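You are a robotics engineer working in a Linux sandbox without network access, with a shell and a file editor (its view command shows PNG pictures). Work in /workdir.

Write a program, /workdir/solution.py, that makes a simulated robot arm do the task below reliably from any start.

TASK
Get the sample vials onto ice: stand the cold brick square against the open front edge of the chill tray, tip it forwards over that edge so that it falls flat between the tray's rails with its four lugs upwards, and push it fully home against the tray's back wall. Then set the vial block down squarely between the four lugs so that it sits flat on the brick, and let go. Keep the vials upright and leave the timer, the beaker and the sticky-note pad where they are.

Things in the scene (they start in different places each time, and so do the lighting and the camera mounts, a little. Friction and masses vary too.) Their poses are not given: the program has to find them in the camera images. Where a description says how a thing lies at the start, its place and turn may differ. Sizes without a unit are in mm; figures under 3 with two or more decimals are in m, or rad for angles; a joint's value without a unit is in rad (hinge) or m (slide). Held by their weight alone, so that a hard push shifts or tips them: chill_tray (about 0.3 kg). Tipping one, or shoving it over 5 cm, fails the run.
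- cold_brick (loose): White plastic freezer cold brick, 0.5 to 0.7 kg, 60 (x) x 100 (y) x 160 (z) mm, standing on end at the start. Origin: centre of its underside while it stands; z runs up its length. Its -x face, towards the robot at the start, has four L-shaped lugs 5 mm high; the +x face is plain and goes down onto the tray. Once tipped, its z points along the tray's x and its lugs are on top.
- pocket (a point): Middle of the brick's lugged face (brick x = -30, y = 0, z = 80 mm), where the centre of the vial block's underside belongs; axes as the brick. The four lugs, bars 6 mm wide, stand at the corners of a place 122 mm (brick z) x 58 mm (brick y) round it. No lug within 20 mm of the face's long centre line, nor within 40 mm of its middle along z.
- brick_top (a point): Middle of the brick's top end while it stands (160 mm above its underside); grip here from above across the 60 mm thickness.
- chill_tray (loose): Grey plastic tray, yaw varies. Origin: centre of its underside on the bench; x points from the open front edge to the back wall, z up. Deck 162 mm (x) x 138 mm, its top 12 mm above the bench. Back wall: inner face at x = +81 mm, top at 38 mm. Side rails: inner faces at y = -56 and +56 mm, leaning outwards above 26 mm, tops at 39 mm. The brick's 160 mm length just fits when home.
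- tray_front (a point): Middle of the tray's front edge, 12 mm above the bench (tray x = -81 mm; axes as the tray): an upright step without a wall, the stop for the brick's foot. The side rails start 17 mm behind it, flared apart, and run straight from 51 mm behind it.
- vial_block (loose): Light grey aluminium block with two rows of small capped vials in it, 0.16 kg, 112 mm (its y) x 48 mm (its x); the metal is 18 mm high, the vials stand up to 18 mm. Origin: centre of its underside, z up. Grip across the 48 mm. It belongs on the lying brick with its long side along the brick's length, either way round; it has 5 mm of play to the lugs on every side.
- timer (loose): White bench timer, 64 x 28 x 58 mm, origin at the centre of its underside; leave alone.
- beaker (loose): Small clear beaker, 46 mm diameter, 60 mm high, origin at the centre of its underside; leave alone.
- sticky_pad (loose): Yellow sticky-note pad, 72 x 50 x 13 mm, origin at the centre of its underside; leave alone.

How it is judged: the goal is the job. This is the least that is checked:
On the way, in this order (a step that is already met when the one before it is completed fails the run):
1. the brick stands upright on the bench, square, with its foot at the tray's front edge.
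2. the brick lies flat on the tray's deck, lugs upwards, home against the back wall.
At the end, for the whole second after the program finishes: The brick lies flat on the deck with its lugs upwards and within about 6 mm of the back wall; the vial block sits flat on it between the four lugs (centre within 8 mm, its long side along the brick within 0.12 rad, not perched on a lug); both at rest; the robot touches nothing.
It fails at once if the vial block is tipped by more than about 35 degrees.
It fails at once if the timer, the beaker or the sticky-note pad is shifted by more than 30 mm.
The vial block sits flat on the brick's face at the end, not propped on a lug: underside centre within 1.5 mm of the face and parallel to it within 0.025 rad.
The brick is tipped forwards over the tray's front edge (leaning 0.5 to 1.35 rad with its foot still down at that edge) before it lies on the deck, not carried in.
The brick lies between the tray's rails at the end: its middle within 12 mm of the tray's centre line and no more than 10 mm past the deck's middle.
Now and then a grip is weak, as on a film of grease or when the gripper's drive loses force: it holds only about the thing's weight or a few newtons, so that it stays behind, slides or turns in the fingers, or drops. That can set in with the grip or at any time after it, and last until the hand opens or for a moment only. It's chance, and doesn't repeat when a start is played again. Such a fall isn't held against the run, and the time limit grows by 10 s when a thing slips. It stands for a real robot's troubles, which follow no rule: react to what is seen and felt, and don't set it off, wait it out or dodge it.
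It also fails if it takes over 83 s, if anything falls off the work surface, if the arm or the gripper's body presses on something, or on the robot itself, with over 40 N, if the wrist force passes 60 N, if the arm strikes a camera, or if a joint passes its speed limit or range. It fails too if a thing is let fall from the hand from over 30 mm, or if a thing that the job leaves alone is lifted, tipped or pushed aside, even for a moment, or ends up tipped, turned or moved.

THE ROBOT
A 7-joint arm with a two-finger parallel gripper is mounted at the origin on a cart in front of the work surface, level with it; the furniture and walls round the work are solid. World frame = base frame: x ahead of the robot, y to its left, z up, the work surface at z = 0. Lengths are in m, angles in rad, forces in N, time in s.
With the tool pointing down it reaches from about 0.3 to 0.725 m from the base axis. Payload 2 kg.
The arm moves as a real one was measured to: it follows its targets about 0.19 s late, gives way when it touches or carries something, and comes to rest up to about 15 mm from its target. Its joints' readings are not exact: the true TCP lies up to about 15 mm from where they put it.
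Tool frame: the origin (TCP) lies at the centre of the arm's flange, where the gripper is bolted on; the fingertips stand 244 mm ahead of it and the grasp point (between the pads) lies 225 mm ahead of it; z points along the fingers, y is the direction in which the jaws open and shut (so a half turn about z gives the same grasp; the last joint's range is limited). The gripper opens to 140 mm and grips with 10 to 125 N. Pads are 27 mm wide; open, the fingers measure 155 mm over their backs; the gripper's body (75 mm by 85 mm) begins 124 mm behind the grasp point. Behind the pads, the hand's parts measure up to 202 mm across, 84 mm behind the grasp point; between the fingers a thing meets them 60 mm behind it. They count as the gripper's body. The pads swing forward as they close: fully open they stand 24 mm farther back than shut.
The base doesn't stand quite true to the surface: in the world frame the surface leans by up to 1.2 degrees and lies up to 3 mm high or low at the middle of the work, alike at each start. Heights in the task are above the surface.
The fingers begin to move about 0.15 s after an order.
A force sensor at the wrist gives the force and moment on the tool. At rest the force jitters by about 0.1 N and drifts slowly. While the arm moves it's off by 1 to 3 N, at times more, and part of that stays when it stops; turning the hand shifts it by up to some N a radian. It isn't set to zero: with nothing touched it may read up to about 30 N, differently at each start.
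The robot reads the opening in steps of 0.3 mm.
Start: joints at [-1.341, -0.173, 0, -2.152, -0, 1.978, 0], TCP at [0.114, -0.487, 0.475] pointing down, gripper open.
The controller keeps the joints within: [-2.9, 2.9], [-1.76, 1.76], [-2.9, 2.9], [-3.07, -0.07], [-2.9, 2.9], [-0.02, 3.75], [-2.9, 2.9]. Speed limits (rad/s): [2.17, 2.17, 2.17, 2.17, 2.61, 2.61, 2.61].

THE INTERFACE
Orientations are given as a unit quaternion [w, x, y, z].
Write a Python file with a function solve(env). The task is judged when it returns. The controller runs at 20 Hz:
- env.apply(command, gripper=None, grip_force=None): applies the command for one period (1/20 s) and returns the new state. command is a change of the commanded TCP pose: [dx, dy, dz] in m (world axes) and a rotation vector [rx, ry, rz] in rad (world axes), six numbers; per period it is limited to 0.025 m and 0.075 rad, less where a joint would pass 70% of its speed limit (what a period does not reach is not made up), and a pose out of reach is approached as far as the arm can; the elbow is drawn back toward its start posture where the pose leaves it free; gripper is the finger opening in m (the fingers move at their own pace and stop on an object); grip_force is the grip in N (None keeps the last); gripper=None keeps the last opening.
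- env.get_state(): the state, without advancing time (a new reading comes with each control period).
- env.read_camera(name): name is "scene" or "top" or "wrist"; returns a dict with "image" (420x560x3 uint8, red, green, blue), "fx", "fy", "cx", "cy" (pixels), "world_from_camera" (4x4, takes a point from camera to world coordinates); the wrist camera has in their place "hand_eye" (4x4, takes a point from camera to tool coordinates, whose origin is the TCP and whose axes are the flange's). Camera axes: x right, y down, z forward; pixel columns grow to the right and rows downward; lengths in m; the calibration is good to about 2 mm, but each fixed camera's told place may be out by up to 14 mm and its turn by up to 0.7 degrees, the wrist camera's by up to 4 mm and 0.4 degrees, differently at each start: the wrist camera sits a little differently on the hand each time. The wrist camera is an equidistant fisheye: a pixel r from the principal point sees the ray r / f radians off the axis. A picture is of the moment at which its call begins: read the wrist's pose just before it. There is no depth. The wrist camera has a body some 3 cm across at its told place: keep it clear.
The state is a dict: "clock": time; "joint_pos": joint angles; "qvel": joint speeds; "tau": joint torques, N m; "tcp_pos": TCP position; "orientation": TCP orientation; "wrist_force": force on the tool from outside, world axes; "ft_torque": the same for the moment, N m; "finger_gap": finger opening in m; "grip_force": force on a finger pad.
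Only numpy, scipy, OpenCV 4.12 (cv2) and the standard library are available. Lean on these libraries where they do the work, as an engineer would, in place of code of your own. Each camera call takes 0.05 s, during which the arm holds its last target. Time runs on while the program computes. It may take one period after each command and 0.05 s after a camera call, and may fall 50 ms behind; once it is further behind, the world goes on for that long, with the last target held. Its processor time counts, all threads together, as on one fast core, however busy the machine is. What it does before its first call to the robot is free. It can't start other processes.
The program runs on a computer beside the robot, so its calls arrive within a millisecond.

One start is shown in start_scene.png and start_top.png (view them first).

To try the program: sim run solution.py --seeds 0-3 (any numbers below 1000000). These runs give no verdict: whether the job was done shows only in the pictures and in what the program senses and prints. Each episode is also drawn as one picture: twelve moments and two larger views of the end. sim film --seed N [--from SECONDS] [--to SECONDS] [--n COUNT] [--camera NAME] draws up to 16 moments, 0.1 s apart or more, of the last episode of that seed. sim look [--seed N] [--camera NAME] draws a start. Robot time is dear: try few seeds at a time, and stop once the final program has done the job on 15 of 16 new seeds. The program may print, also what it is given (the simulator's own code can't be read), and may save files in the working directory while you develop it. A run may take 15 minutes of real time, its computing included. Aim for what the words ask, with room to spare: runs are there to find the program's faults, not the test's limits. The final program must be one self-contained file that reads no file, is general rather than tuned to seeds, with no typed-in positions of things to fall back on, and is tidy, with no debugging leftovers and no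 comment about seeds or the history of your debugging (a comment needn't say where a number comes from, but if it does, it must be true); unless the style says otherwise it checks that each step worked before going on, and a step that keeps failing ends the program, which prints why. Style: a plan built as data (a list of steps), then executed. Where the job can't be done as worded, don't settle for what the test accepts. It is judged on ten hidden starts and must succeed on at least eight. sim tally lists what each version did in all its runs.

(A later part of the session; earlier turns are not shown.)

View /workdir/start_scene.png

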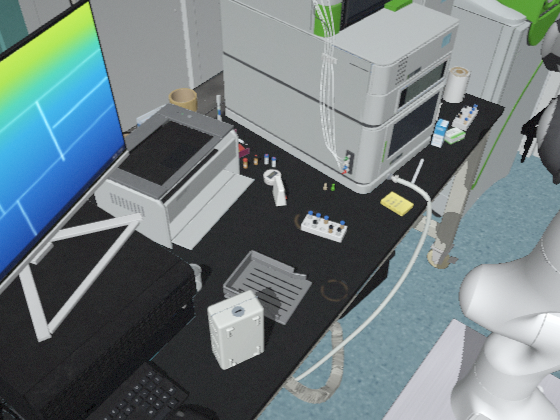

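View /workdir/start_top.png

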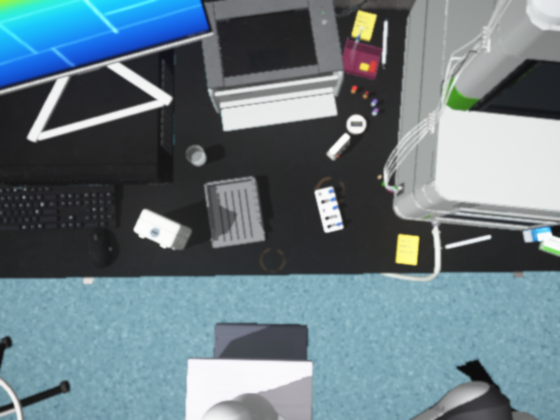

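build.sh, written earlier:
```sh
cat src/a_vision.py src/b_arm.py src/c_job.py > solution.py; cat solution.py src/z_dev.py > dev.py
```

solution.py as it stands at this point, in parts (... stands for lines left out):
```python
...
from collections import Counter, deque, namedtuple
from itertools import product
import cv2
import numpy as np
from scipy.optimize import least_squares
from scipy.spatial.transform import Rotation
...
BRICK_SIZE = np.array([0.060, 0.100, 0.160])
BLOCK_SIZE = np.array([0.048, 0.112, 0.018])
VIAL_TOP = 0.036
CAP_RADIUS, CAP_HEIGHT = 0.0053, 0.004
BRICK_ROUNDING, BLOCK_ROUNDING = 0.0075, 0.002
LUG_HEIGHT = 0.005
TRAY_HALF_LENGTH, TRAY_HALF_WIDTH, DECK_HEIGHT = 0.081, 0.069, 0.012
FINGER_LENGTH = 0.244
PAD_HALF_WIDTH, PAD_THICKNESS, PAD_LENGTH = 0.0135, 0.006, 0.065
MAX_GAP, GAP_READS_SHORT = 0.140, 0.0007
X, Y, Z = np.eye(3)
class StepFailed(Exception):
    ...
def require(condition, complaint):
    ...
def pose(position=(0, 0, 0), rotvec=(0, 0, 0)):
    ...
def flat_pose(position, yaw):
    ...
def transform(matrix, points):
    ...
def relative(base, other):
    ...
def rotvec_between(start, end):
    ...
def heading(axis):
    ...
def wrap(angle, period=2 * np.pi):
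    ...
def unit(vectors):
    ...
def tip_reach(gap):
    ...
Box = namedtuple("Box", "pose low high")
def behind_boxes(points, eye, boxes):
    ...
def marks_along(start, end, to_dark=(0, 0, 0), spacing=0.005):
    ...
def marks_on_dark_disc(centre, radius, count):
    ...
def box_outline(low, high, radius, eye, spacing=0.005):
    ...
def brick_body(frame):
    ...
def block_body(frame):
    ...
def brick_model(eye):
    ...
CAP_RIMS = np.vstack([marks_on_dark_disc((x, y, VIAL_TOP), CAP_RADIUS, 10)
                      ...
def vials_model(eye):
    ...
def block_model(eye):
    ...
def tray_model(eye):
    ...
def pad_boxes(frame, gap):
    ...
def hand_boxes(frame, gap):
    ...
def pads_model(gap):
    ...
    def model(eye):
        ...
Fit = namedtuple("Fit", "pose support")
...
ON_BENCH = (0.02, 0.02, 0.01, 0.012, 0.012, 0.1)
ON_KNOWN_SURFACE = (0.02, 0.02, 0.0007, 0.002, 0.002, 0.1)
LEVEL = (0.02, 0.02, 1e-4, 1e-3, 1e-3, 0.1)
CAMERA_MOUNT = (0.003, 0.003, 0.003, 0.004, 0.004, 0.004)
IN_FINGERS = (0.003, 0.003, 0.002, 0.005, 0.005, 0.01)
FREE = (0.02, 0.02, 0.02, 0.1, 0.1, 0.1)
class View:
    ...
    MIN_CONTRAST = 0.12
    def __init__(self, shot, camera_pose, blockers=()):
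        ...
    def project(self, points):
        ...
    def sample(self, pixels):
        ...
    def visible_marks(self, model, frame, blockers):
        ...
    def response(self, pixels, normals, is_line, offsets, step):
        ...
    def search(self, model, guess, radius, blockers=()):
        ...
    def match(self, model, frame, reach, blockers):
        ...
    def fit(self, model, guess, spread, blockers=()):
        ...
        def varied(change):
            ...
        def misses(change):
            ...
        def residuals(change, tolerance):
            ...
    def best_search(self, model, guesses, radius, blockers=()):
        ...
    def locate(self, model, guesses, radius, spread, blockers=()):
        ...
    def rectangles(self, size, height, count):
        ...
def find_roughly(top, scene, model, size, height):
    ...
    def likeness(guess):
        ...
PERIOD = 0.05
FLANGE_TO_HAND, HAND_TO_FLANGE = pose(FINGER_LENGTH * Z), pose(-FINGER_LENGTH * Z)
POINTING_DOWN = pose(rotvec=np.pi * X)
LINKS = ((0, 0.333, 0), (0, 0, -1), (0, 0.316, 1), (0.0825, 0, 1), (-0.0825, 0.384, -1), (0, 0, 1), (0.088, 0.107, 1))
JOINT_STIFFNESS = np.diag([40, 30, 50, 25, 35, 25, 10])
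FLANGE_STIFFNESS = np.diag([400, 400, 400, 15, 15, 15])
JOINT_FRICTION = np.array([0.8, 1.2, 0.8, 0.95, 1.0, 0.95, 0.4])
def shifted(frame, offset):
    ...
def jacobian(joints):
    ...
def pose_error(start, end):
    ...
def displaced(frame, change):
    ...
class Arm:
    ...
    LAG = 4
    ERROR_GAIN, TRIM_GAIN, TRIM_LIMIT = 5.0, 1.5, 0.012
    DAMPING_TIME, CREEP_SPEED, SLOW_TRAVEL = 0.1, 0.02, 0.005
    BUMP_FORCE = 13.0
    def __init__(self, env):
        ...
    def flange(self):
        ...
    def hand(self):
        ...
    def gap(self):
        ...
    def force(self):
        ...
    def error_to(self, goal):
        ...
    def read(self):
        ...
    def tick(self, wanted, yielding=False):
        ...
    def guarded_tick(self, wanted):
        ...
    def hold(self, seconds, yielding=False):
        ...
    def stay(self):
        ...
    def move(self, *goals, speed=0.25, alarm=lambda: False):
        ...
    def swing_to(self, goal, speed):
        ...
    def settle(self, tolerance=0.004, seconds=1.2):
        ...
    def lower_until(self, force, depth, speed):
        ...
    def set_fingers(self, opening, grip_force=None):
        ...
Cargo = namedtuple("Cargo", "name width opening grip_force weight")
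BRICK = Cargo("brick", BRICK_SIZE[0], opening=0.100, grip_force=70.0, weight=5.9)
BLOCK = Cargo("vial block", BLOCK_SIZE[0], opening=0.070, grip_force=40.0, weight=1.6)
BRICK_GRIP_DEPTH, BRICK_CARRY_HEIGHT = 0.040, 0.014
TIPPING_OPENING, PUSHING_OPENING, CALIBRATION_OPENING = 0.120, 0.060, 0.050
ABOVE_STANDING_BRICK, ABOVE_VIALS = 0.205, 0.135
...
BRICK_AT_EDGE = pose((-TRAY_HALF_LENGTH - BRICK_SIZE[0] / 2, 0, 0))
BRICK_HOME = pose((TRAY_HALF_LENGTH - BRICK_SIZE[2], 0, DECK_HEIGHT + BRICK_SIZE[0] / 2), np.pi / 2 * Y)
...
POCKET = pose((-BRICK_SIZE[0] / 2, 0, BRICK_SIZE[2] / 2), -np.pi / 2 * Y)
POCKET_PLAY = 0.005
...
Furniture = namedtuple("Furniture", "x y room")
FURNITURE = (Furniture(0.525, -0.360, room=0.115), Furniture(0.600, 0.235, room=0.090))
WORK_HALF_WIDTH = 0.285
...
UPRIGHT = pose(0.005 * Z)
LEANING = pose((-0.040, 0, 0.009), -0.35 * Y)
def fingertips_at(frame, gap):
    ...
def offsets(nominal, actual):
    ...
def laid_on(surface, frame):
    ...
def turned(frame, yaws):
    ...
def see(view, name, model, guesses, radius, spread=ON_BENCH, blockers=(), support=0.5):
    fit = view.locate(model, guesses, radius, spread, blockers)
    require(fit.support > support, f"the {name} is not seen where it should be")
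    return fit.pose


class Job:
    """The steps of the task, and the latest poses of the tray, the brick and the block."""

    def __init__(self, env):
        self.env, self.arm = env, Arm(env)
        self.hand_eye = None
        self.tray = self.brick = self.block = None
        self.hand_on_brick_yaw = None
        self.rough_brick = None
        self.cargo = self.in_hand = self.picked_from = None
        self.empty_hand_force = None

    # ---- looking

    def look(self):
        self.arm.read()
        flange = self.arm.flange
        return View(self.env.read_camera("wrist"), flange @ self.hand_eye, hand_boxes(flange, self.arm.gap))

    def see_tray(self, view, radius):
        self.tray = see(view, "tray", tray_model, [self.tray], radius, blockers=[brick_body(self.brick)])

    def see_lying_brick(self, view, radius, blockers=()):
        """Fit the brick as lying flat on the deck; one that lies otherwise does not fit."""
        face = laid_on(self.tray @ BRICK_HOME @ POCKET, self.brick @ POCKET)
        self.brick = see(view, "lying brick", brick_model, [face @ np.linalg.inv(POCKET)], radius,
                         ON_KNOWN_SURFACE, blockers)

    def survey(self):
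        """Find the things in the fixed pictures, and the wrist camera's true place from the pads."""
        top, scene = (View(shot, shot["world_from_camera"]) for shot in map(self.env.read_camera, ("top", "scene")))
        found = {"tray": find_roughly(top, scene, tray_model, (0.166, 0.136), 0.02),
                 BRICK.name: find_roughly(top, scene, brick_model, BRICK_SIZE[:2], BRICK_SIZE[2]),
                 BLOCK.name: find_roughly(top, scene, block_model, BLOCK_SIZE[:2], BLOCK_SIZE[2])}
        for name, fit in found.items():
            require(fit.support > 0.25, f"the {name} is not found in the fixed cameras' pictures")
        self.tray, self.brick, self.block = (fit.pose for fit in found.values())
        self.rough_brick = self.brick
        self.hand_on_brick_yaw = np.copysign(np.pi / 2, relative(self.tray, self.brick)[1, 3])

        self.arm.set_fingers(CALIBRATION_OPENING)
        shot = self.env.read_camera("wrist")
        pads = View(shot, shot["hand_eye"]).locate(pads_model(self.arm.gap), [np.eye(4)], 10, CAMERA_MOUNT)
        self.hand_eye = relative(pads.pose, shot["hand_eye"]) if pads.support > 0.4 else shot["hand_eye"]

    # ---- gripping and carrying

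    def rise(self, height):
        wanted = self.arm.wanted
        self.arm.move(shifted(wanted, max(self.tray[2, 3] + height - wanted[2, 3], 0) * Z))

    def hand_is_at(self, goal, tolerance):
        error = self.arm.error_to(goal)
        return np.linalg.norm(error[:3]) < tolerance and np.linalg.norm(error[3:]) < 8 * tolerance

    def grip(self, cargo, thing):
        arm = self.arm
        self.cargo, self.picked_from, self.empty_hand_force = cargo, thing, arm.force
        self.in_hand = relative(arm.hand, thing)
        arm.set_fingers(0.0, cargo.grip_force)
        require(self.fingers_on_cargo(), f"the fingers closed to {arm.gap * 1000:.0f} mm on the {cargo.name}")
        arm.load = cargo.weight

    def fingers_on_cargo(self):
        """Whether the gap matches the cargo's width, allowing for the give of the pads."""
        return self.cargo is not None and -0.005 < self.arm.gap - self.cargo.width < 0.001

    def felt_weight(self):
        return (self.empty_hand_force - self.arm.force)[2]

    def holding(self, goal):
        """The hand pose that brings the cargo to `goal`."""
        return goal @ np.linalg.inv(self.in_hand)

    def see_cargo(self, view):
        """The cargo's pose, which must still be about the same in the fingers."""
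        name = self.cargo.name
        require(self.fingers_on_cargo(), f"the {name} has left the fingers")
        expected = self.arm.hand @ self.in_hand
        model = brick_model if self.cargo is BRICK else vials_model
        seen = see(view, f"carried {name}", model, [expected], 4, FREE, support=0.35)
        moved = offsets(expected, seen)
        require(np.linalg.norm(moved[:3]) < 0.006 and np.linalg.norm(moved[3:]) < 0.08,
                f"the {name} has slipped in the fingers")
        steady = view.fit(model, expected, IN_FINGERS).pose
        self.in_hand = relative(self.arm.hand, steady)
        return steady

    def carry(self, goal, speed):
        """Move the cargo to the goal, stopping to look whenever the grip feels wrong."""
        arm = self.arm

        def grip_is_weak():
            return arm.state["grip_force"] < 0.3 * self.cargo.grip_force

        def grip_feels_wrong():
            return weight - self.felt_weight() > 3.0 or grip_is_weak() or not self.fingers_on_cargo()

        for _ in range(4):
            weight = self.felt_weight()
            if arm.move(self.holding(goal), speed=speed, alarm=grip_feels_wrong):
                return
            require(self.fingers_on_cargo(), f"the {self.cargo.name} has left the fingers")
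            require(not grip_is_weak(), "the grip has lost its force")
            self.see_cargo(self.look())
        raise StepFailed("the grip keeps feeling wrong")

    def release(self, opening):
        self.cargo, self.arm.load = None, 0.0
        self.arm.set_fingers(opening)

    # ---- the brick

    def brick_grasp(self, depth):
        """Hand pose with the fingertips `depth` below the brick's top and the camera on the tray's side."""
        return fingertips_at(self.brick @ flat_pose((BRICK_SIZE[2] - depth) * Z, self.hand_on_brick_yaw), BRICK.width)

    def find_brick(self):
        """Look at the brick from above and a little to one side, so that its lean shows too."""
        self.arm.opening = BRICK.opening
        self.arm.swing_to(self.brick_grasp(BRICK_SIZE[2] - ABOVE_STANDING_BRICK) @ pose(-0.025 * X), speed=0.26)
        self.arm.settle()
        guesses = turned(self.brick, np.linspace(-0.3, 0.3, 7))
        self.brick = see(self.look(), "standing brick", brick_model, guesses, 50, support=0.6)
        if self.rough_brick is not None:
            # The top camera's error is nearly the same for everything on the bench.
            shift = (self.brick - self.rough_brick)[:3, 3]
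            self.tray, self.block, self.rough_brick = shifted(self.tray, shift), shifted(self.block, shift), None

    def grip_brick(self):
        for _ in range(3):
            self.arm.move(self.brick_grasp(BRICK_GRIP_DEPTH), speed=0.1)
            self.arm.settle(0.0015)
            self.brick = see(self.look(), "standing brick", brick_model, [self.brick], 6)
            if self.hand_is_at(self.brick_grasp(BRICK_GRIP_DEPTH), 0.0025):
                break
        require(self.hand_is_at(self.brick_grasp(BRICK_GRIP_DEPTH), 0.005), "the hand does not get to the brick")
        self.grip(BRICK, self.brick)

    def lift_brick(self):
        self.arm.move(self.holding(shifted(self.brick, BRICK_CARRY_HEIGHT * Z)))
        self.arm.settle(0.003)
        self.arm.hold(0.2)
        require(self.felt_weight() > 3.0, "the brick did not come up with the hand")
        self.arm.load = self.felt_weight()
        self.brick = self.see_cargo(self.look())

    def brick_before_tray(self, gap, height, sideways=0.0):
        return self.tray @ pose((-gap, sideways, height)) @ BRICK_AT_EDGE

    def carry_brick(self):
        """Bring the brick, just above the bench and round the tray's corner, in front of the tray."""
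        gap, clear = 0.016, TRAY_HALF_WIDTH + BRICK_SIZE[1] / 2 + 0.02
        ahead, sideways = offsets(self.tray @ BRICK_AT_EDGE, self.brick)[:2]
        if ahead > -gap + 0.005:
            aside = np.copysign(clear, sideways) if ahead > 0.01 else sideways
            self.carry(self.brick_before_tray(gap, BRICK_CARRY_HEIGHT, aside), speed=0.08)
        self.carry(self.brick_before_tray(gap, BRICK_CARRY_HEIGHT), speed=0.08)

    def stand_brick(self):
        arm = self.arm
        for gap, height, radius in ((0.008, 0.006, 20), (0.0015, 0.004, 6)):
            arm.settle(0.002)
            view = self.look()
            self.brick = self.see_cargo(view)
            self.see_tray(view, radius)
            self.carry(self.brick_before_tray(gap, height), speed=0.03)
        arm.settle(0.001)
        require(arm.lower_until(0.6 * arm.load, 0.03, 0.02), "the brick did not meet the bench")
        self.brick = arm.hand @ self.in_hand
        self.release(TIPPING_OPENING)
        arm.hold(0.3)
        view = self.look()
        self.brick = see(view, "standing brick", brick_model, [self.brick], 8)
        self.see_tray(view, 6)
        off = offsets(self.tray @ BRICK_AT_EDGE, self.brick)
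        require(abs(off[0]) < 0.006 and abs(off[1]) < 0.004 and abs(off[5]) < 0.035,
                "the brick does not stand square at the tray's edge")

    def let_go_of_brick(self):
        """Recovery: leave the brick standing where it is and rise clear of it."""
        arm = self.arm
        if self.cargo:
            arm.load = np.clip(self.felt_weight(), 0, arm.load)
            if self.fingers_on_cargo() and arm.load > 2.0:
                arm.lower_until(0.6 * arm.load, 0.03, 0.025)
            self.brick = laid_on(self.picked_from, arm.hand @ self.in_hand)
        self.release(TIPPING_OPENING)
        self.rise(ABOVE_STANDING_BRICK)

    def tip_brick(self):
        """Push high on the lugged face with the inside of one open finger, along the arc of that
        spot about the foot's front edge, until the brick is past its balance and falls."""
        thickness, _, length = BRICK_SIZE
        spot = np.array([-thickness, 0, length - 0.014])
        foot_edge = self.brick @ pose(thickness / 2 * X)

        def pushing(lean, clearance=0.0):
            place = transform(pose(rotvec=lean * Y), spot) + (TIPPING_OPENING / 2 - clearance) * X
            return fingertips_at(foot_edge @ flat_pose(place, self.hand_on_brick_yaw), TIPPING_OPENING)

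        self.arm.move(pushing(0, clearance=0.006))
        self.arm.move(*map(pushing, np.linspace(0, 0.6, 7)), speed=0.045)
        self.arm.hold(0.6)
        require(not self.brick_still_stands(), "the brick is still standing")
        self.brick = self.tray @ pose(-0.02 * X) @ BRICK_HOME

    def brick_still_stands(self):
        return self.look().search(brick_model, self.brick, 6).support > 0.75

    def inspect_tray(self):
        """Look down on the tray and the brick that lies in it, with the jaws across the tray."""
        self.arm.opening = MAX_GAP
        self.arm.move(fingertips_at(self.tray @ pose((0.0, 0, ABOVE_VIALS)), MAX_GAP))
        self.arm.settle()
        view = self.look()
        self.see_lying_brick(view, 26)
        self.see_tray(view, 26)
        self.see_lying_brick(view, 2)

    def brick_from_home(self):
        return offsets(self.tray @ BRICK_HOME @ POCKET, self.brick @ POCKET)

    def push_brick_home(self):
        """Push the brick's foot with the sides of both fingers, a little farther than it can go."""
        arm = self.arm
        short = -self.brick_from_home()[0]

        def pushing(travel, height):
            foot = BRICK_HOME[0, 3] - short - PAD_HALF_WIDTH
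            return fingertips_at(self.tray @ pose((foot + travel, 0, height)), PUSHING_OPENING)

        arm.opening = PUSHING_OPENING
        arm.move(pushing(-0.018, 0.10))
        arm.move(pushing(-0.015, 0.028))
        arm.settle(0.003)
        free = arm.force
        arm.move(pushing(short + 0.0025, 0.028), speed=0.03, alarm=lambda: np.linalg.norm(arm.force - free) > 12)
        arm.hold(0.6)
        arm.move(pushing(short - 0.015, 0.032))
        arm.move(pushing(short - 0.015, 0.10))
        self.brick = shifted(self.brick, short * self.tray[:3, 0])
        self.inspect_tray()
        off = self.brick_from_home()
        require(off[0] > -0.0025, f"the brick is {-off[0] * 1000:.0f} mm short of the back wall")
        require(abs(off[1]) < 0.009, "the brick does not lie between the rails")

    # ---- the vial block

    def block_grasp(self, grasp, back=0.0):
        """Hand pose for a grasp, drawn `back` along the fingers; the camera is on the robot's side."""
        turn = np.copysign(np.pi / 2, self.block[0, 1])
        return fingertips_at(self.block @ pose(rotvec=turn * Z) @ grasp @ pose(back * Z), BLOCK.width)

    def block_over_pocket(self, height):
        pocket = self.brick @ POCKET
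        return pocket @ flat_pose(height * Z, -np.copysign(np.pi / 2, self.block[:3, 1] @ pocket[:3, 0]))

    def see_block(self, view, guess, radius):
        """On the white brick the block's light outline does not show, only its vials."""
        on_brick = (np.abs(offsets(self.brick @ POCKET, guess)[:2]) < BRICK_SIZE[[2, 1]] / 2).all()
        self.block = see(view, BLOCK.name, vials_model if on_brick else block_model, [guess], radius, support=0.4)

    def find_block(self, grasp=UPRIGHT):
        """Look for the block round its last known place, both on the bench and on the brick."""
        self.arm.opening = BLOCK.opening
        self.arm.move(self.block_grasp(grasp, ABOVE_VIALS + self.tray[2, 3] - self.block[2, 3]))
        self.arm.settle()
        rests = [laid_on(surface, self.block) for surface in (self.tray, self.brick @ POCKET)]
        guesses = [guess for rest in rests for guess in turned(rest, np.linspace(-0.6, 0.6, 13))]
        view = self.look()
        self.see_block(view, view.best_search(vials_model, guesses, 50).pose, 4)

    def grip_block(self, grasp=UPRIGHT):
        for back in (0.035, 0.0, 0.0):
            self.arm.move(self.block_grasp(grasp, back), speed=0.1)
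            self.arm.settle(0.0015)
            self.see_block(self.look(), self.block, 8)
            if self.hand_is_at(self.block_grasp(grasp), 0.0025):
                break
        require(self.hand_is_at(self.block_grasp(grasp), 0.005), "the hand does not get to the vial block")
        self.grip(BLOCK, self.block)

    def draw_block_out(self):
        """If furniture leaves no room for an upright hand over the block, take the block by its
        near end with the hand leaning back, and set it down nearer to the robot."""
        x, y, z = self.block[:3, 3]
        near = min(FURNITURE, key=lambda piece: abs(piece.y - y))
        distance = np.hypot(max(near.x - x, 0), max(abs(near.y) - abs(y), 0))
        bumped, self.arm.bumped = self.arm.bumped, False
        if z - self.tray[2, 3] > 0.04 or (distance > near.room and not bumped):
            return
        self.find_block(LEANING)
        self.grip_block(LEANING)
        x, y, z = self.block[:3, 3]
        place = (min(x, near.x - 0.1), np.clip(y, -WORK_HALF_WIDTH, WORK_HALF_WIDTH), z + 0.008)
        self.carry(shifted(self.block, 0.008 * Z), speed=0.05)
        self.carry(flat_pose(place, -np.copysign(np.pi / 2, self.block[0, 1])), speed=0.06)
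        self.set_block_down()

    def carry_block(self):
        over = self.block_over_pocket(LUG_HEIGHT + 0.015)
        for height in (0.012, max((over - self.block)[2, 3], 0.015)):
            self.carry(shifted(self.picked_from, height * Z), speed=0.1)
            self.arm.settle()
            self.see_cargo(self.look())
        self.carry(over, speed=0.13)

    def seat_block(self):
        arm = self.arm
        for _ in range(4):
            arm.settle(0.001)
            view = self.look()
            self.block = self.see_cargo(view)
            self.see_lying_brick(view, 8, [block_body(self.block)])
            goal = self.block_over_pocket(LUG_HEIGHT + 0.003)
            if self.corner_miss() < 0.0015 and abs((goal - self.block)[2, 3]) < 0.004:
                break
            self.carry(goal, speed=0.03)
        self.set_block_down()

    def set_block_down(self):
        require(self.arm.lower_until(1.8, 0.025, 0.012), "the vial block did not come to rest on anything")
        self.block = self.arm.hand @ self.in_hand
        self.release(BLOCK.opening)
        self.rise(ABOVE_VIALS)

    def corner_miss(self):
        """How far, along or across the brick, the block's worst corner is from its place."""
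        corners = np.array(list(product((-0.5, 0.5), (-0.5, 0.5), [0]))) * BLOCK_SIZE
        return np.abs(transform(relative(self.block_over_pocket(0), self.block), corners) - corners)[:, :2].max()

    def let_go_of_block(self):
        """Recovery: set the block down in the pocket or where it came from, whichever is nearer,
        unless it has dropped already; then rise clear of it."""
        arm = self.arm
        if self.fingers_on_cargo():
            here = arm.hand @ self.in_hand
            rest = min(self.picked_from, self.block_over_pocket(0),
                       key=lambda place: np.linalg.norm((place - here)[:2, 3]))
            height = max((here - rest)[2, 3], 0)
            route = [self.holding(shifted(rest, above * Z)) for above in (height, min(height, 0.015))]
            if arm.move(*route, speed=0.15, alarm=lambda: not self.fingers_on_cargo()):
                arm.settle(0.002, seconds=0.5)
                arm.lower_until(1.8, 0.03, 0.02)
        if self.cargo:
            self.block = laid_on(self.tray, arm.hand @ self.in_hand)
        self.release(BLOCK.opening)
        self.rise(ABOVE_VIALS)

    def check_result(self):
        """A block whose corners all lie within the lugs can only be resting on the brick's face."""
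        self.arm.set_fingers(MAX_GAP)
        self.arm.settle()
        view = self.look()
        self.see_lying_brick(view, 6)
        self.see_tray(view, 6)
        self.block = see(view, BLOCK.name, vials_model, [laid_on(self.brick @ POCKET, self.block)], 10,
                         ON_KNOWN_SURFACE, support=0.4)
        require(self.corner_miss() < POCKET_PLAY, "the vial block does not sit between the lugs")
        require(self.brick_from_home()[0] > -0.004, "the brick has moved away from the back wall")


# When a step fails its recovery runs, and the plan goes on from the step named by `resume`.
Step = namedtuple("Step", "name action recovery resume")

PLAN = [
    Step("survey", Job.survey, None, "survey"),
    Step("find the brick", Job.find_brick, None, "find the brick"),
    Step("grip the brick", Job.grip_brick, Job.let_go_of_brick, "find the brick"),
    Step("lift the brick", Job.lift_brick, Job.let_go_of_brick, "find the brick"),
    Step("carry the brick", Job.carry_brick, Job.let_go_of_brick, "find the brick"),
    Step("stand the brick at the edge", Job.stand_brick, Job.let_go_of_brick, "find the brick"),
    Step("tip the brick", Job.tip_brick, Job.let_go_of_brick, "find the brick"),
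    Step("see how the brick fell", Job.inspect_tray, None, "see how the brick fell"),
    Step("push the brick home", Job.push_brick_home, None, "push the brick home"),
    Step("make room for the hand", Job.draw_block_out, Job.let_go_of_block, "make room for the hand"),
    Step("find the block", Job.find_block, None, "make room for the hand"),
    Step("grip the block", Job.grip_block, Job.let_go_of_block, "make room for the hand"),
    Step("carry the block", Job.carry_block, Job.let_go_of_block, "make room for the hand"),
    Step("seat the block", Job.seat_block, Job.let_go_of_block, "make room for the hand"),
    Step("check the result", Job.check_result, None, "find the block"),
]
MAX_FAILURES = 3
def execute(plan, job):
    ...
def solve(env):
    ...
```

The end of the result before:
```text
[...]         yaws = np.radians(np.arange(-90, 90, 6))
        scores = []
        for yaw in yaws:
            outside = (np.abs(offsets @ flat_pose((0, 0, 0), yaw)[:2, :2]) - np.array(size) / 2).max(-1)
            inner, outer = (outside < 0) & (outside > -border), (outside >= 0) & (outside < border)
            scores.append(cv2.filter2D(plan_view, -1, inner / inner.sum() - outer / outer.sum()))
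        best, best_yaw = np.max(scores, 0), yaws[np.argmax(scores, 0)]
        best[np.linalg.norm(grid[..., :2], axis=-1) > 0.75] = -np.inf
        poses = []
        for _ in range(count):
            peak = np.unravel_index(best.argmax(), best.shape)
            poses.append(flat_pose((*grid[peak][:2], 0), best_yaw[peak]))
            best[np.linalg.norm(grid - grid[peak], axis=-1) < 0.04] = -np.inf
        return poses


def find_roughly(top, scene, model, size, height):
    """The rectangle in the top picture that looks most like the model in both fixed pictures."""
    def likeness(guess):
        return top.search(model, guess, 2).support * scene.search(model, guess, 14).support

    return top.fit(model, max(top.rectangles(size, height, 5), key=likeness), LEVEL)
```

```bash
cd /workdir && python3 - <<'E'
p='src/c_job.py';s=open(p).read()
s=s.replace('''        require(abs(off[1]) < 0.009, "the brick does not lie between the rails")
''','''        require(abs(off[1]) < 0.009, "the brick does not lie between the rails")
        arm.bumped = False

    def rise_clear(self):
        self.rise(ABOVE_VIALS)
''')
s=s.replace('Job.push_brick_home, None, "push the brick home")','Job.push_brick_home, Job.rise_clear, "push the brick home")')
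s=s.replace('''        self.release(BLOCK.opening)
        self.rise(ABOVE_VIALS)''','''        self.release(BLOCK.opening)
        self.rise_clear()''')
open(p,'w').write(s)
E
sh build.sh; ls inject.txt; awk 'length>120' solution.py; time sim run solution.py --seeds 200-203
```

```text
seed 200: ran (75.44 s, 0.69 s of it while the program computed)
  peaks (forces smoothed over 0.04 s; joint_speed as a share of its limit): {'wrist_N': 7.51, 'joint_speed': 0.48}
  printed:
    13.9 s: 'stand the brick at the edge' failed: the brick has slipped in the fingers
    23.3 s: 'stand the brick at the edge' failed: the brick has slipped in the fingers
    Done: the vial block sits between the lugs of the brick in the tray.
seed 201: ran (43.73 s, 0.48 s of it while the program computed)
  peaks (forces smoothed over 0.04 s; joint_speed as a share of its limit): {'wrist_N': 7.68, 'joint_speed': 0.49}
  printed:
    Done: the vial block sits between the lugs of the brick in the tray.
seed 202: ran (43.48 s, 0.43 s of it while the program computed)
  peaks (forces smoothed over 0.04 s; joint_speed as a share of its limit): {'wrist_N': 8.35, 'joint_speed': 0.51}
  printed:
    Done: the vial block sits between the lugs of the brick in the tray.
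seed 203: ran (41.99 s, 0.49 s of it while the program computed)
  peaks (forces smoothed over 0.04 s; joint_speed as a share of its limit): {'wrist_N': 7.58, 'joint_speed': 0.49}
  printed:
    Done: the vial block sits between the lugs of the brick in the tray.
seed 200 drawn, picture: /workdir/pics/film_67_200.png
seed 201 drawn, picture: /workdir/pics/film_67_201.png
seed 202 drawn, picture: /workdir/pics/film_67_202.png
seed 203 drawn, picture: /workdir/pics/film_67_203.png
4 run
ls: cannot access 'inject.txt': No such file or directory

real	2m20.135s
user	0m0.037s
sys	0m0.007s
```

View /workdir/pics/film_67_200.png

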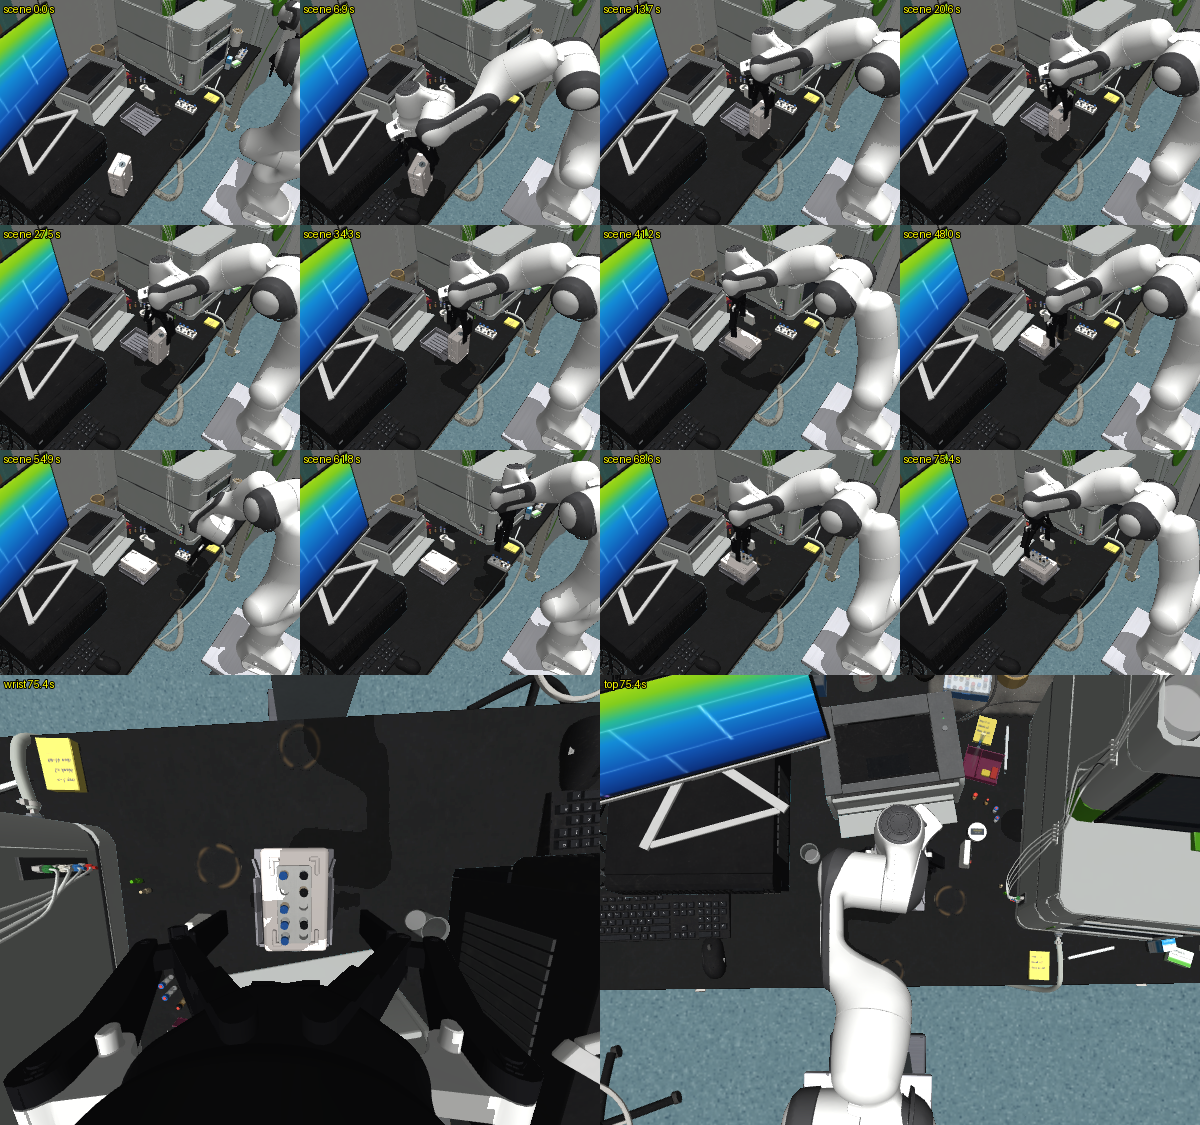

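```bash
cd /workdir && sim run dev.py --seeds 200; f=$(ls -t data/run_*.txt|head -1); head -60 $f
```

```text
seed 200: ran (67.58 s, 1.13 s of it while the program computed)
  peaks (forces smoothed over 0.04 s; joint_speed as a share of its limit): {'wrist_N': 7.46, 'joint_speed': 0.48}
  printed:
    15.0 s: 'stand the brick at the edge' failed: the brick has slipped in the fingers
    Done: the vial block sits between the lugs of the brick in the tray.
    data/run_218482088.pkl
     15.0 FAILED the brick has slipped in the fingers
     15.0   edge off [-12.6   1.1  14.4  -2.8   1.5  -2.4]
     27.9   edge off [-2.7  1.4 -1.4 -6.4  5.1 -1.5]
     31.4   standing off 0.11
     33.6   home off [-30.    1.9  -0.8   0.    0.6   0.7]
     41.4   home off [-0.   2.6 -0.5  0.   0.1  8.6]
     65.4   pocket off [ 0.5  1.1  1.2  1.1 -1.1 -1.2]
     66.2   pocket off [ 0.5  1.   0.4  0.2 -0.1 -2.7]
seed 200 drawn, picture: /workdir/pics/film_68_200.png
1 run
  0.0 survey
  1.2    model        [-1.7 -0.1 -0.8] [-1.   0.4  0.5] sup 0.96  d=[-1.7 -0.1 -0.8]
  1.1 find the brick
  5.2    brick_model  [482.6 261.5   1.9] [ -2.3 -13.8 296.3] sup 0.85  d=[19.6  3.8  1.9]
  5.2 grip the brick
  7.4    brick_model  [480.4 263.7   1. ] [ -1.4 -11.3 297.9] sup 0.94  d=[-2.3  2.2 -0.9]
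  8.3    brick_model  [480.3 263.5   1.6] [ -3.6 -11.4 298.1] sup 0.95  d=[-0.  -0.2  0.6]
  8.7   gap 58.5 inhand [  0.6  -1.3 116.2]
  8.7 lift the brick
  9.8    brick_model  [481.9 263.2  15.7] [ -4.   -9.4 299.2] sup 0.97  d=[ 0.2 -0.   0. ]
  9.7 carry the brick
 14.0 stand the brick at the edge
 14.2    brick_model  [518.5 -69.7  15.3] [ -3.1   0.5 -21.1] sup 0.85  d=[-0.3  0.1 -0.3]
 14.2    tray_model   [642.2 -73.1   1.2] [ -0.5  -2.1 -18.4] sup 0.85  d=[-3.1 -1.  -0.7]
 15.1    brick_model  [523.3 -71.4  15.5] [-16.  -20.5 -25.2] sup 0.73  d=[ 1.2 -0.6  9.3]
 15.0 FAILED the brick has slipped in the fingers
 15.0   edge off [-12.6   1.1  14.4  -2.8   1.5  -2.4]
 17.3 find the brick
 18.2    brick_model  [527.5 -72.5  -3.5] [-17.7  -9.  -27.5] sup 0.77  d=[ 1.4 -1.2 -6.2]
 18.1 grip the brick
 20.0    brick_model  [525.9 -70.1  -2.4] [-11.2  -1.9 -20. ] sup 0.76  d=[-1.6  2.4  1.1]
 20.9    brick_model  [525.9 -70.1  -1. ] [-13.   -3.  -21.5] sup 0.77  d=[ 0.  -0.   1.4]
 21.3   gap 58.5 inhand [  1.3  -0.8 115. ]
 21.3 lift the brick
 22.4    brick_model  [526.9 -70.   12.9] [-12.4  -1.2 -14. ] sup 0.76  d=[-0.  -0.4  0. ]
 22.3 carry the brick
 23.6 stand the brick at the edge
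 23.8    brick_model  [517.2 -71.1  15.4] [ -3.2  -4.8 -16.8] sup 0.86  d=[ 0.1 -0.1  0.1]
 23.8    tray_model   [642.4 -73.    0.9] [ -3.3  -4.  -19.7] sup 0.88  d=[ 0.1  0.1 -0.3]
 25.4    brick_model  [521.9 -71.3   8.5] [ -7.7  -7.9 -18.4] sup 0.80  d=[ 0.6 -0.3  2.6]
 25.4    tray_model   [642.3 -72.8   0.7] [ -5.2  -5.6 -19. ] sup 0.88  d=[-0.   0.3 -0.2]
 28.0    brick_model  [529.4 -69.5  -1.8] [ -9.6  -2.4 -15.9] sup 0.75  d=[-0.6  0.6 -1.5]
 28.0    tray_model   [643.1 -72.5   0.5] [ -3.3  -7.5 -14.4] sup 0.85  d=[ 0.7  0.2 -0.2]
 27.9   edge off [-2.7  1.4 -1.4 -6.4  5.1 -1.5]
 27.9 tip the brick
 31.4   standing off 0.11
 31.5 see how the brick fell
 33.7    brick_model  [540.  -71.3  41.1] [  10.6 1563.5  -15.6] sup 0.64  d=[-3.8 -0.4 -0.6]
 33.7    tray_model   [649.1 -75.1  -1. ] [ -6.7 -10.5 -15.4] sup 0.96  d=[ 6.1 -2.5 -1.4]
 33.7    brick_model  [539.7 -71.3  39.1] [   6.3 1560.8  -16.8] sup 0.85  d=[-0.4  0.1 -0.7]
 33.6   home off [-30.    1.9  -0.8   0.    0.6   0.7]
 33.6 push the brick home
 41.4    brick_model  [571.4 -71.4  39.6] [   2.5 1560.4  -12.9] sup 0.92  d=[ 1.7  0.4 -0.6]
 41.4    tray_model   [651.  -75.   -1.3] [ -6.6 -13.  -18.2] sup 0.93  d=[ 1.8  0.  -0.3]
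 41.4    brick_model  [571.5 -71.4  39.2] [   2.3 1557.9  -12.8] sup 0.92  d=[-0.  -0.  -0.5]
 41.4   home off [-0.   2.6 -0.5  0.   0.1  8.6]
 41.4 make room for the hand
 43.7    block_model  [ 503.7 -290.9    1.2] [   -8.7   -10.8 -1552.1] sup 0.83  d=[-1.5 -0.2  2.8]
 45.9    block_model  [ 505.  -288.7   -0.8] [  -15.1    -7.5 -1550.9] sup 0.78  d=[ 1.3  2.2 -1.9]
 47.0    block_model  [ 505.2 -288.1   -0.9] [  -15.3   -10.1 -1550.7] sup 0.79  d=[ 0.2  0.6 -0.1]
 52.0 find the block
 53.2    block_model  [ 427.  -290.4   -1.4] [    3.2   -21.8 -1568.4] sup 0.85  d=[ 1.3 -0.2  1.4]
 53.1 grip the block
 55.0    block_model  [ 427.8 -287.2   -2.1] [    2.3   -24.3 -1563.2] sup 0.84  d=[ 0.8  3.2 -0.7]
 56.0    block_model  [ 428.  -286.1   -1.9] [    2.3   -24.3 -1562.7] sup 0.82  d=[0.2 1.  0.2]
 56.4   gap 45.8 inhand [ 0.2 -0.4  2.4]
 56.4 carry the block
 57.2    vials_model  [ 427.9 -287.2   11.4] [  -10.4   -18.3 -1556.8] sup 0.73  d=[-0.9 -0.7  1.3]
 58.5    vials_model  [ 428.9 -287.3   91.4] [   -7.8   -20.3 -1562. ] sup 0.72  d=[-0.5  0.   0.4]
 60.9 seat the block
```

```bash
cd /workdir && cat looks.py; python3 looks.py data/run_218482088.pkl 14 29
```

View /workdir/pics/a.png

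```text
from dbg import *
import sys,solution as V
R=pickle.load(open(sys.argv[1],'rb'));out=[]
t0,t1=(float(sys.argv[2]),float(sys.argv[3])) if len(sys.argv)>2 else (0,999)
for l in R['looks']:
    if not l['fits'] or not t0<=l['t']<=t1: continue
    v=V.View(l['shot'],l['pose'],[V.Box(*b) for b in l['bl']])
    it=[(getattr(V,f[0]) if f[0]!='model' else V.pads_model(.05),f[1],[V.Box(*b) for b in f[2]]) for f in l['fits']]
    im=draw(V,v,l['shot']['image'],it,size=300,k=2 if len(sys.argv)<=2 else 3);cv2.putText(im,'%.1f'%l['t'],(5,20),0,.7,(0,255,0),2);out.append(im)
cv2.imwrite('pics/a.png',grid(out,4 if len(sys.argv)<=2 else 2))
```

```text
read_image /workdir/pics/a.png failed: ret.returncode=1, ret.stderr=b'convert: the picture is 1800x4500 pixels; each side may be at most 4096\n'
```

```bash
cd /workdir && python3 looks.py data/run_218482088.pkl 14 20.5
```

View /workdir/pics/a.png

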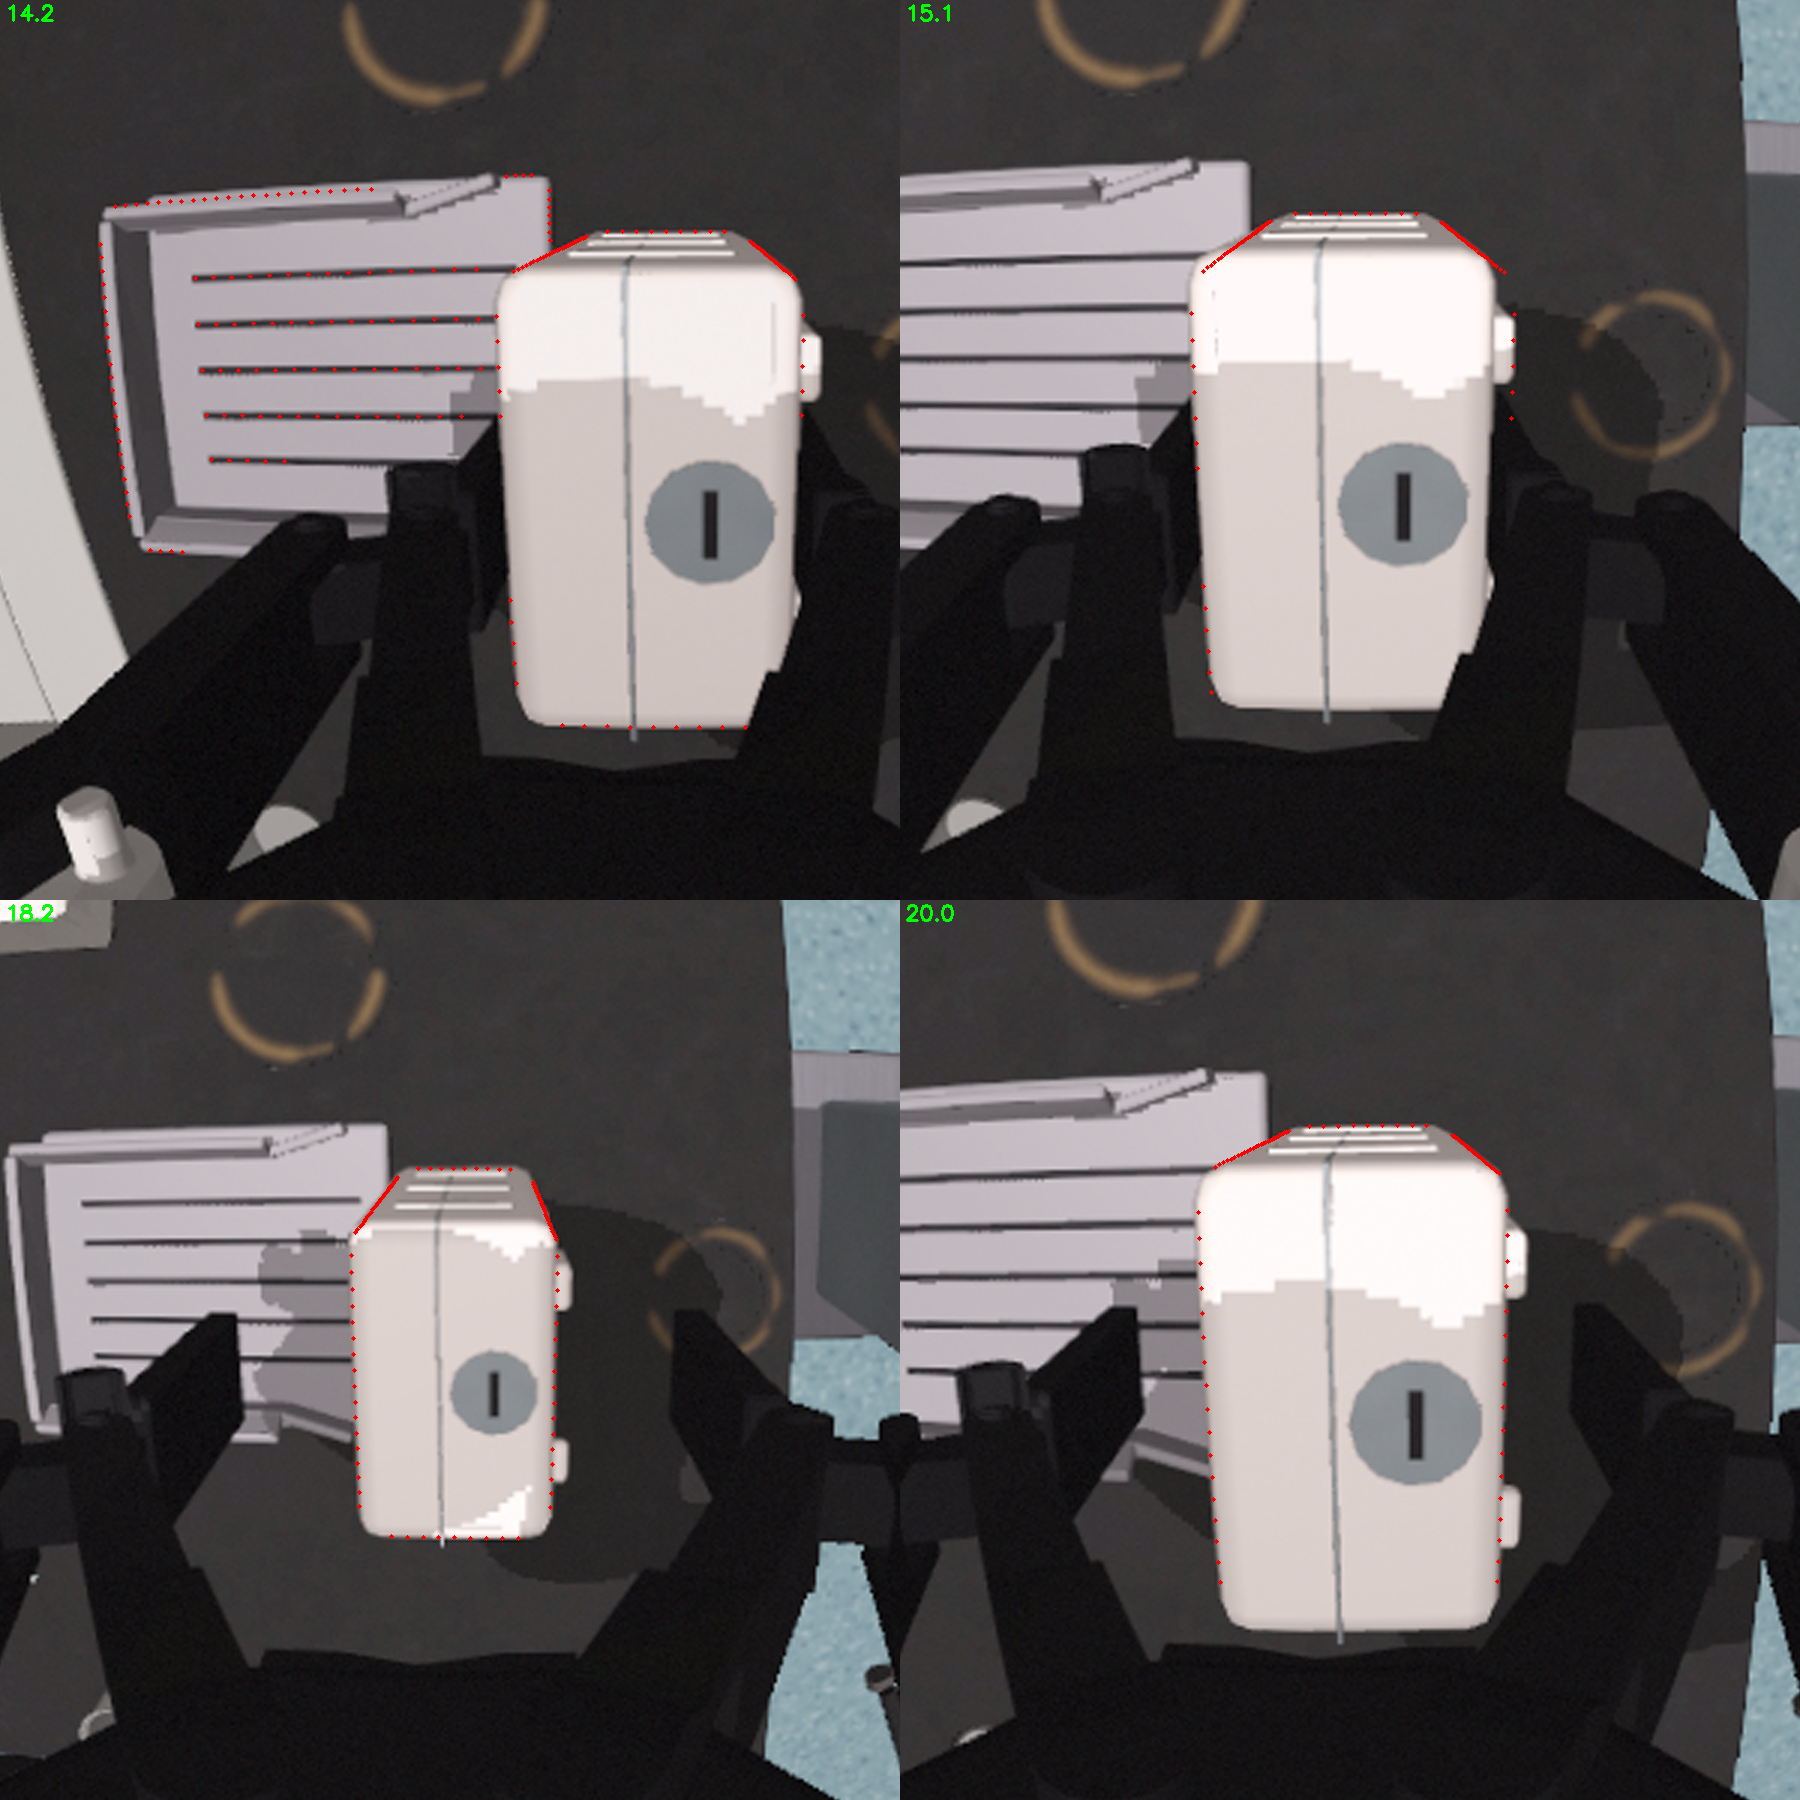

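```bash
cd /workdir && cat > t5.py <<'E'
import pickle,glob,numpy as np,solution as V
np.set_printoptions(precision=1,suppress=True,linewidth=200)
base=V.brick_model
def nolug(eye):
    m=base(eye)
    if eye[0]>-0.045:
        m=m[~((m[:,0]<-0.02)&(m[:,2]>0.15)&(np.abs(m[:,1])>0.017)&(np.abs(m[:,1])<0.04))]
    return m
rows=[]
for fn in sorted(glob.glob('data/run_*.pkl')):
    R=pickle.load(open(fn,'rb'))
    for l in R['looks']:
        for f in l['fits']:
            if len(f)<6 or tuple(f[5])!=V.FREE: continue
            v=V.View(l['shot'],l['pose'],[V.Box(*b) for b in l['bl']]);e=f[3][0];out=''
            big=False
            for model in ([base,nolug] if f[0]=='brick_model' else [V.vials_model]):
                try:
                    fr=v.locate(model,[e],4,V.FREE);st=v.fit(model,e,V.IN_FINGERS)
                except V.StepFailed: out+=' fail';big=True;continue
                for x in (fr,st):
                    o=V.offsets(e,x.pose);a,b=np.linalg.norm(o[:3])*1e3,np.linalg.norm(o[3:])*1e3
                    out+=' | %4.1f %3.0f s%.2f'%(a,b,x.support);big|=a>2.5 or b>40
                out+='  ||'
            rows.append(big)
            if big: print(fn[9:-4],'%5.1f'%l['t'],f[0][:5],out)
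print(len(rows),sum(rows))
E
python3 t5.py
```

```text
215641409  43.3 block  |  2.8  17 s0.71 |  2.2   1 s0.71  ||
216036212   7.9 brick  |  3.0  10 s0.97 |  2.7   6 s0.97  || |  3.0   9 s1.00 |  2.7   6 s1.00  ||
216036212  12.5 brick  |  3.3  12 s0.78 |  2.6   6 s0.77  || |  3.4  12 s0.79 |  2.6   6 s0.79  ||
216036212  30.5 block  |  3.8  20 s0.72 |  2.9   5 s0.71  ||
216036212  33.2 block  |  3.3  24 s0.71 |  2.3   1 s0.71  ||
216697560   7.9 brick  |  3.1  20 s0.97 |  1.9  11 s0.97  || |  3.1  20 s1.00 |  1.9  11 s1.00  ||
216701818  35.6 vials  |  2.5  11 s0.73 |  2.3   1 s0.72  ||
216777040  32.1 vials  |  2.6  21 s0.71 |  2.0   1 s0.71  ||
216801472   8.2 brick  |  5.7  39 s0.97 |  2.2  10 s0.82  || |  5.8  39 s1.00 |  2.1  10 s0.84  ||
216801472  42.8 vials  |  2.9  17 s0.72 |  2.4   2 s0.72  ||
218156044  33.9 vials  |  2.8  20 s0.69 |  2.2   1 s0.71  ||
218482088  15.1 brick  |  9.4  27 s0.73 |  0.1   3 s0.81  || |  4.1  12 s0.85 |  0.1   4 s0.84  ||
218482088  22.4 brick  |  0.4   8 s0.76 |  0.5   4 s0.76  || |  2.5   6 s0.73 |  0.7   3 s0.74  ||
218482088  25.4 brick  |  2.7   9 s0.80 |  0.1   1 s0.82  || |  0.2   4 s0.84 |  0.0   2 s0.85  ||
159 14
```

```bash
cd /workdir && python3 - <<'E'
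p='src/c_job.py';s=open(p).read()
old=s[s.index('        seen = see(view, f"carried {name}"'):s.index('    def carry(self')]
new='''        # Few edges show between the fingers, so a free fit counts only if it is clearly the better one.
        steady, free = view.fit(model, expected, IN_FINGERS), view.locate(model, [expected], 4, FREE)
        seen = free if free.support > steady.support + 0.05 else steady
        require(seen.support > 0.35, f"the {name} is not seen between the fingers")
        moved = offsets(expected, seen.pose)
        require(np.linalg.norm(moved[:3]) < 0.006 and np.linalg.norm(moved[3:]) < 0.08,
                f"the {name} has slipped in the fingers")
        self.in_hand = relative(self.arm.hand, steady.pose)
        return steady.pose

'''
s=s.replace(old,new)
open(p,'w').write(s)
E
sh build.sh; sim run solution.py --seeds 204-209
```

```text
seed 204: ran (45.13 s, 0.53 s of it while the program computed)
  peaks (forces smoothed over 0.04 s; joint_speed as a share of its limit): {'wrist_N': 7.66, 'joint_speed': 0.5}
  printed:
    Done: the vial block sits between the lugs of the brick in the tray.
seed 205: ran (64.53 s, 0.88 s of it while the program computed)
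  peaks (forces smoothed over 0.04 s; joint_speed as a share of its limit): {'wrist_N': 8.05, 'joint_speed': 0.49}
  printed:
    36.1 s: 'make room for the hand' failed: the grip has lost its force
    Done: the vial block sits between the lugs of the brick in the tray.
seed 206: ran (42.38 s, 0.42 s of it while the program computed)
  peaks (forces smoothed over 0.04 s; joint_speed as a share of its limit): {'wrist_N': 9.22, 'joint_speed': 0.5}
  printed:
    Done: the vial block sits between the lugs of the brick in the tray.
seed 207: ran (42.76 s, 0.46 s of it while the program computed)
  peaks (forces smoothed over 0.04 s; joint_speed as a share of its limit): {'wrist_N': 8.99, 'joint_speed': 0.49}
  printed:
    Done: the vial block sits between the lugs of the brick in the tray.
seed 208: ran (42.9 s, 0.45 s of it while the program computed)
  peaks (forces smoothed over 0.04 s; joint_speed as a share of its limit): {'wrist_N': 8.97, 'joint_speed': 0.5}
  printed:
    Done: the vial block sits between the lugs of the brick in the tray.
seed 209: ran (43.5 s, 0.35 s of it while the program computed)
  peaks (forces smoothed over 0.04 s; joint_speed as a share of its limit): {'wrist_N': 7.02, 'joint_speed': 0.49}
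  printed:
    Done: the vial block sits between the lugs of the brick in the tray.
seed 204 drawn, picture: /workdir/pics/film_74_204.png
seed 205 drawn, picture: /workdir/pics/film_74_205.png
seed 206 drawn, picture: /workdir/pics/film_74_206.png
seed 207 drawn, picture: /workdir/pics/film_74_207.png
seed 208 drawn, picture: /workdir/pics/film_74_208.png
seed 209 drawn, picture: /workdir/pics/film_74_209.png
6 run
```

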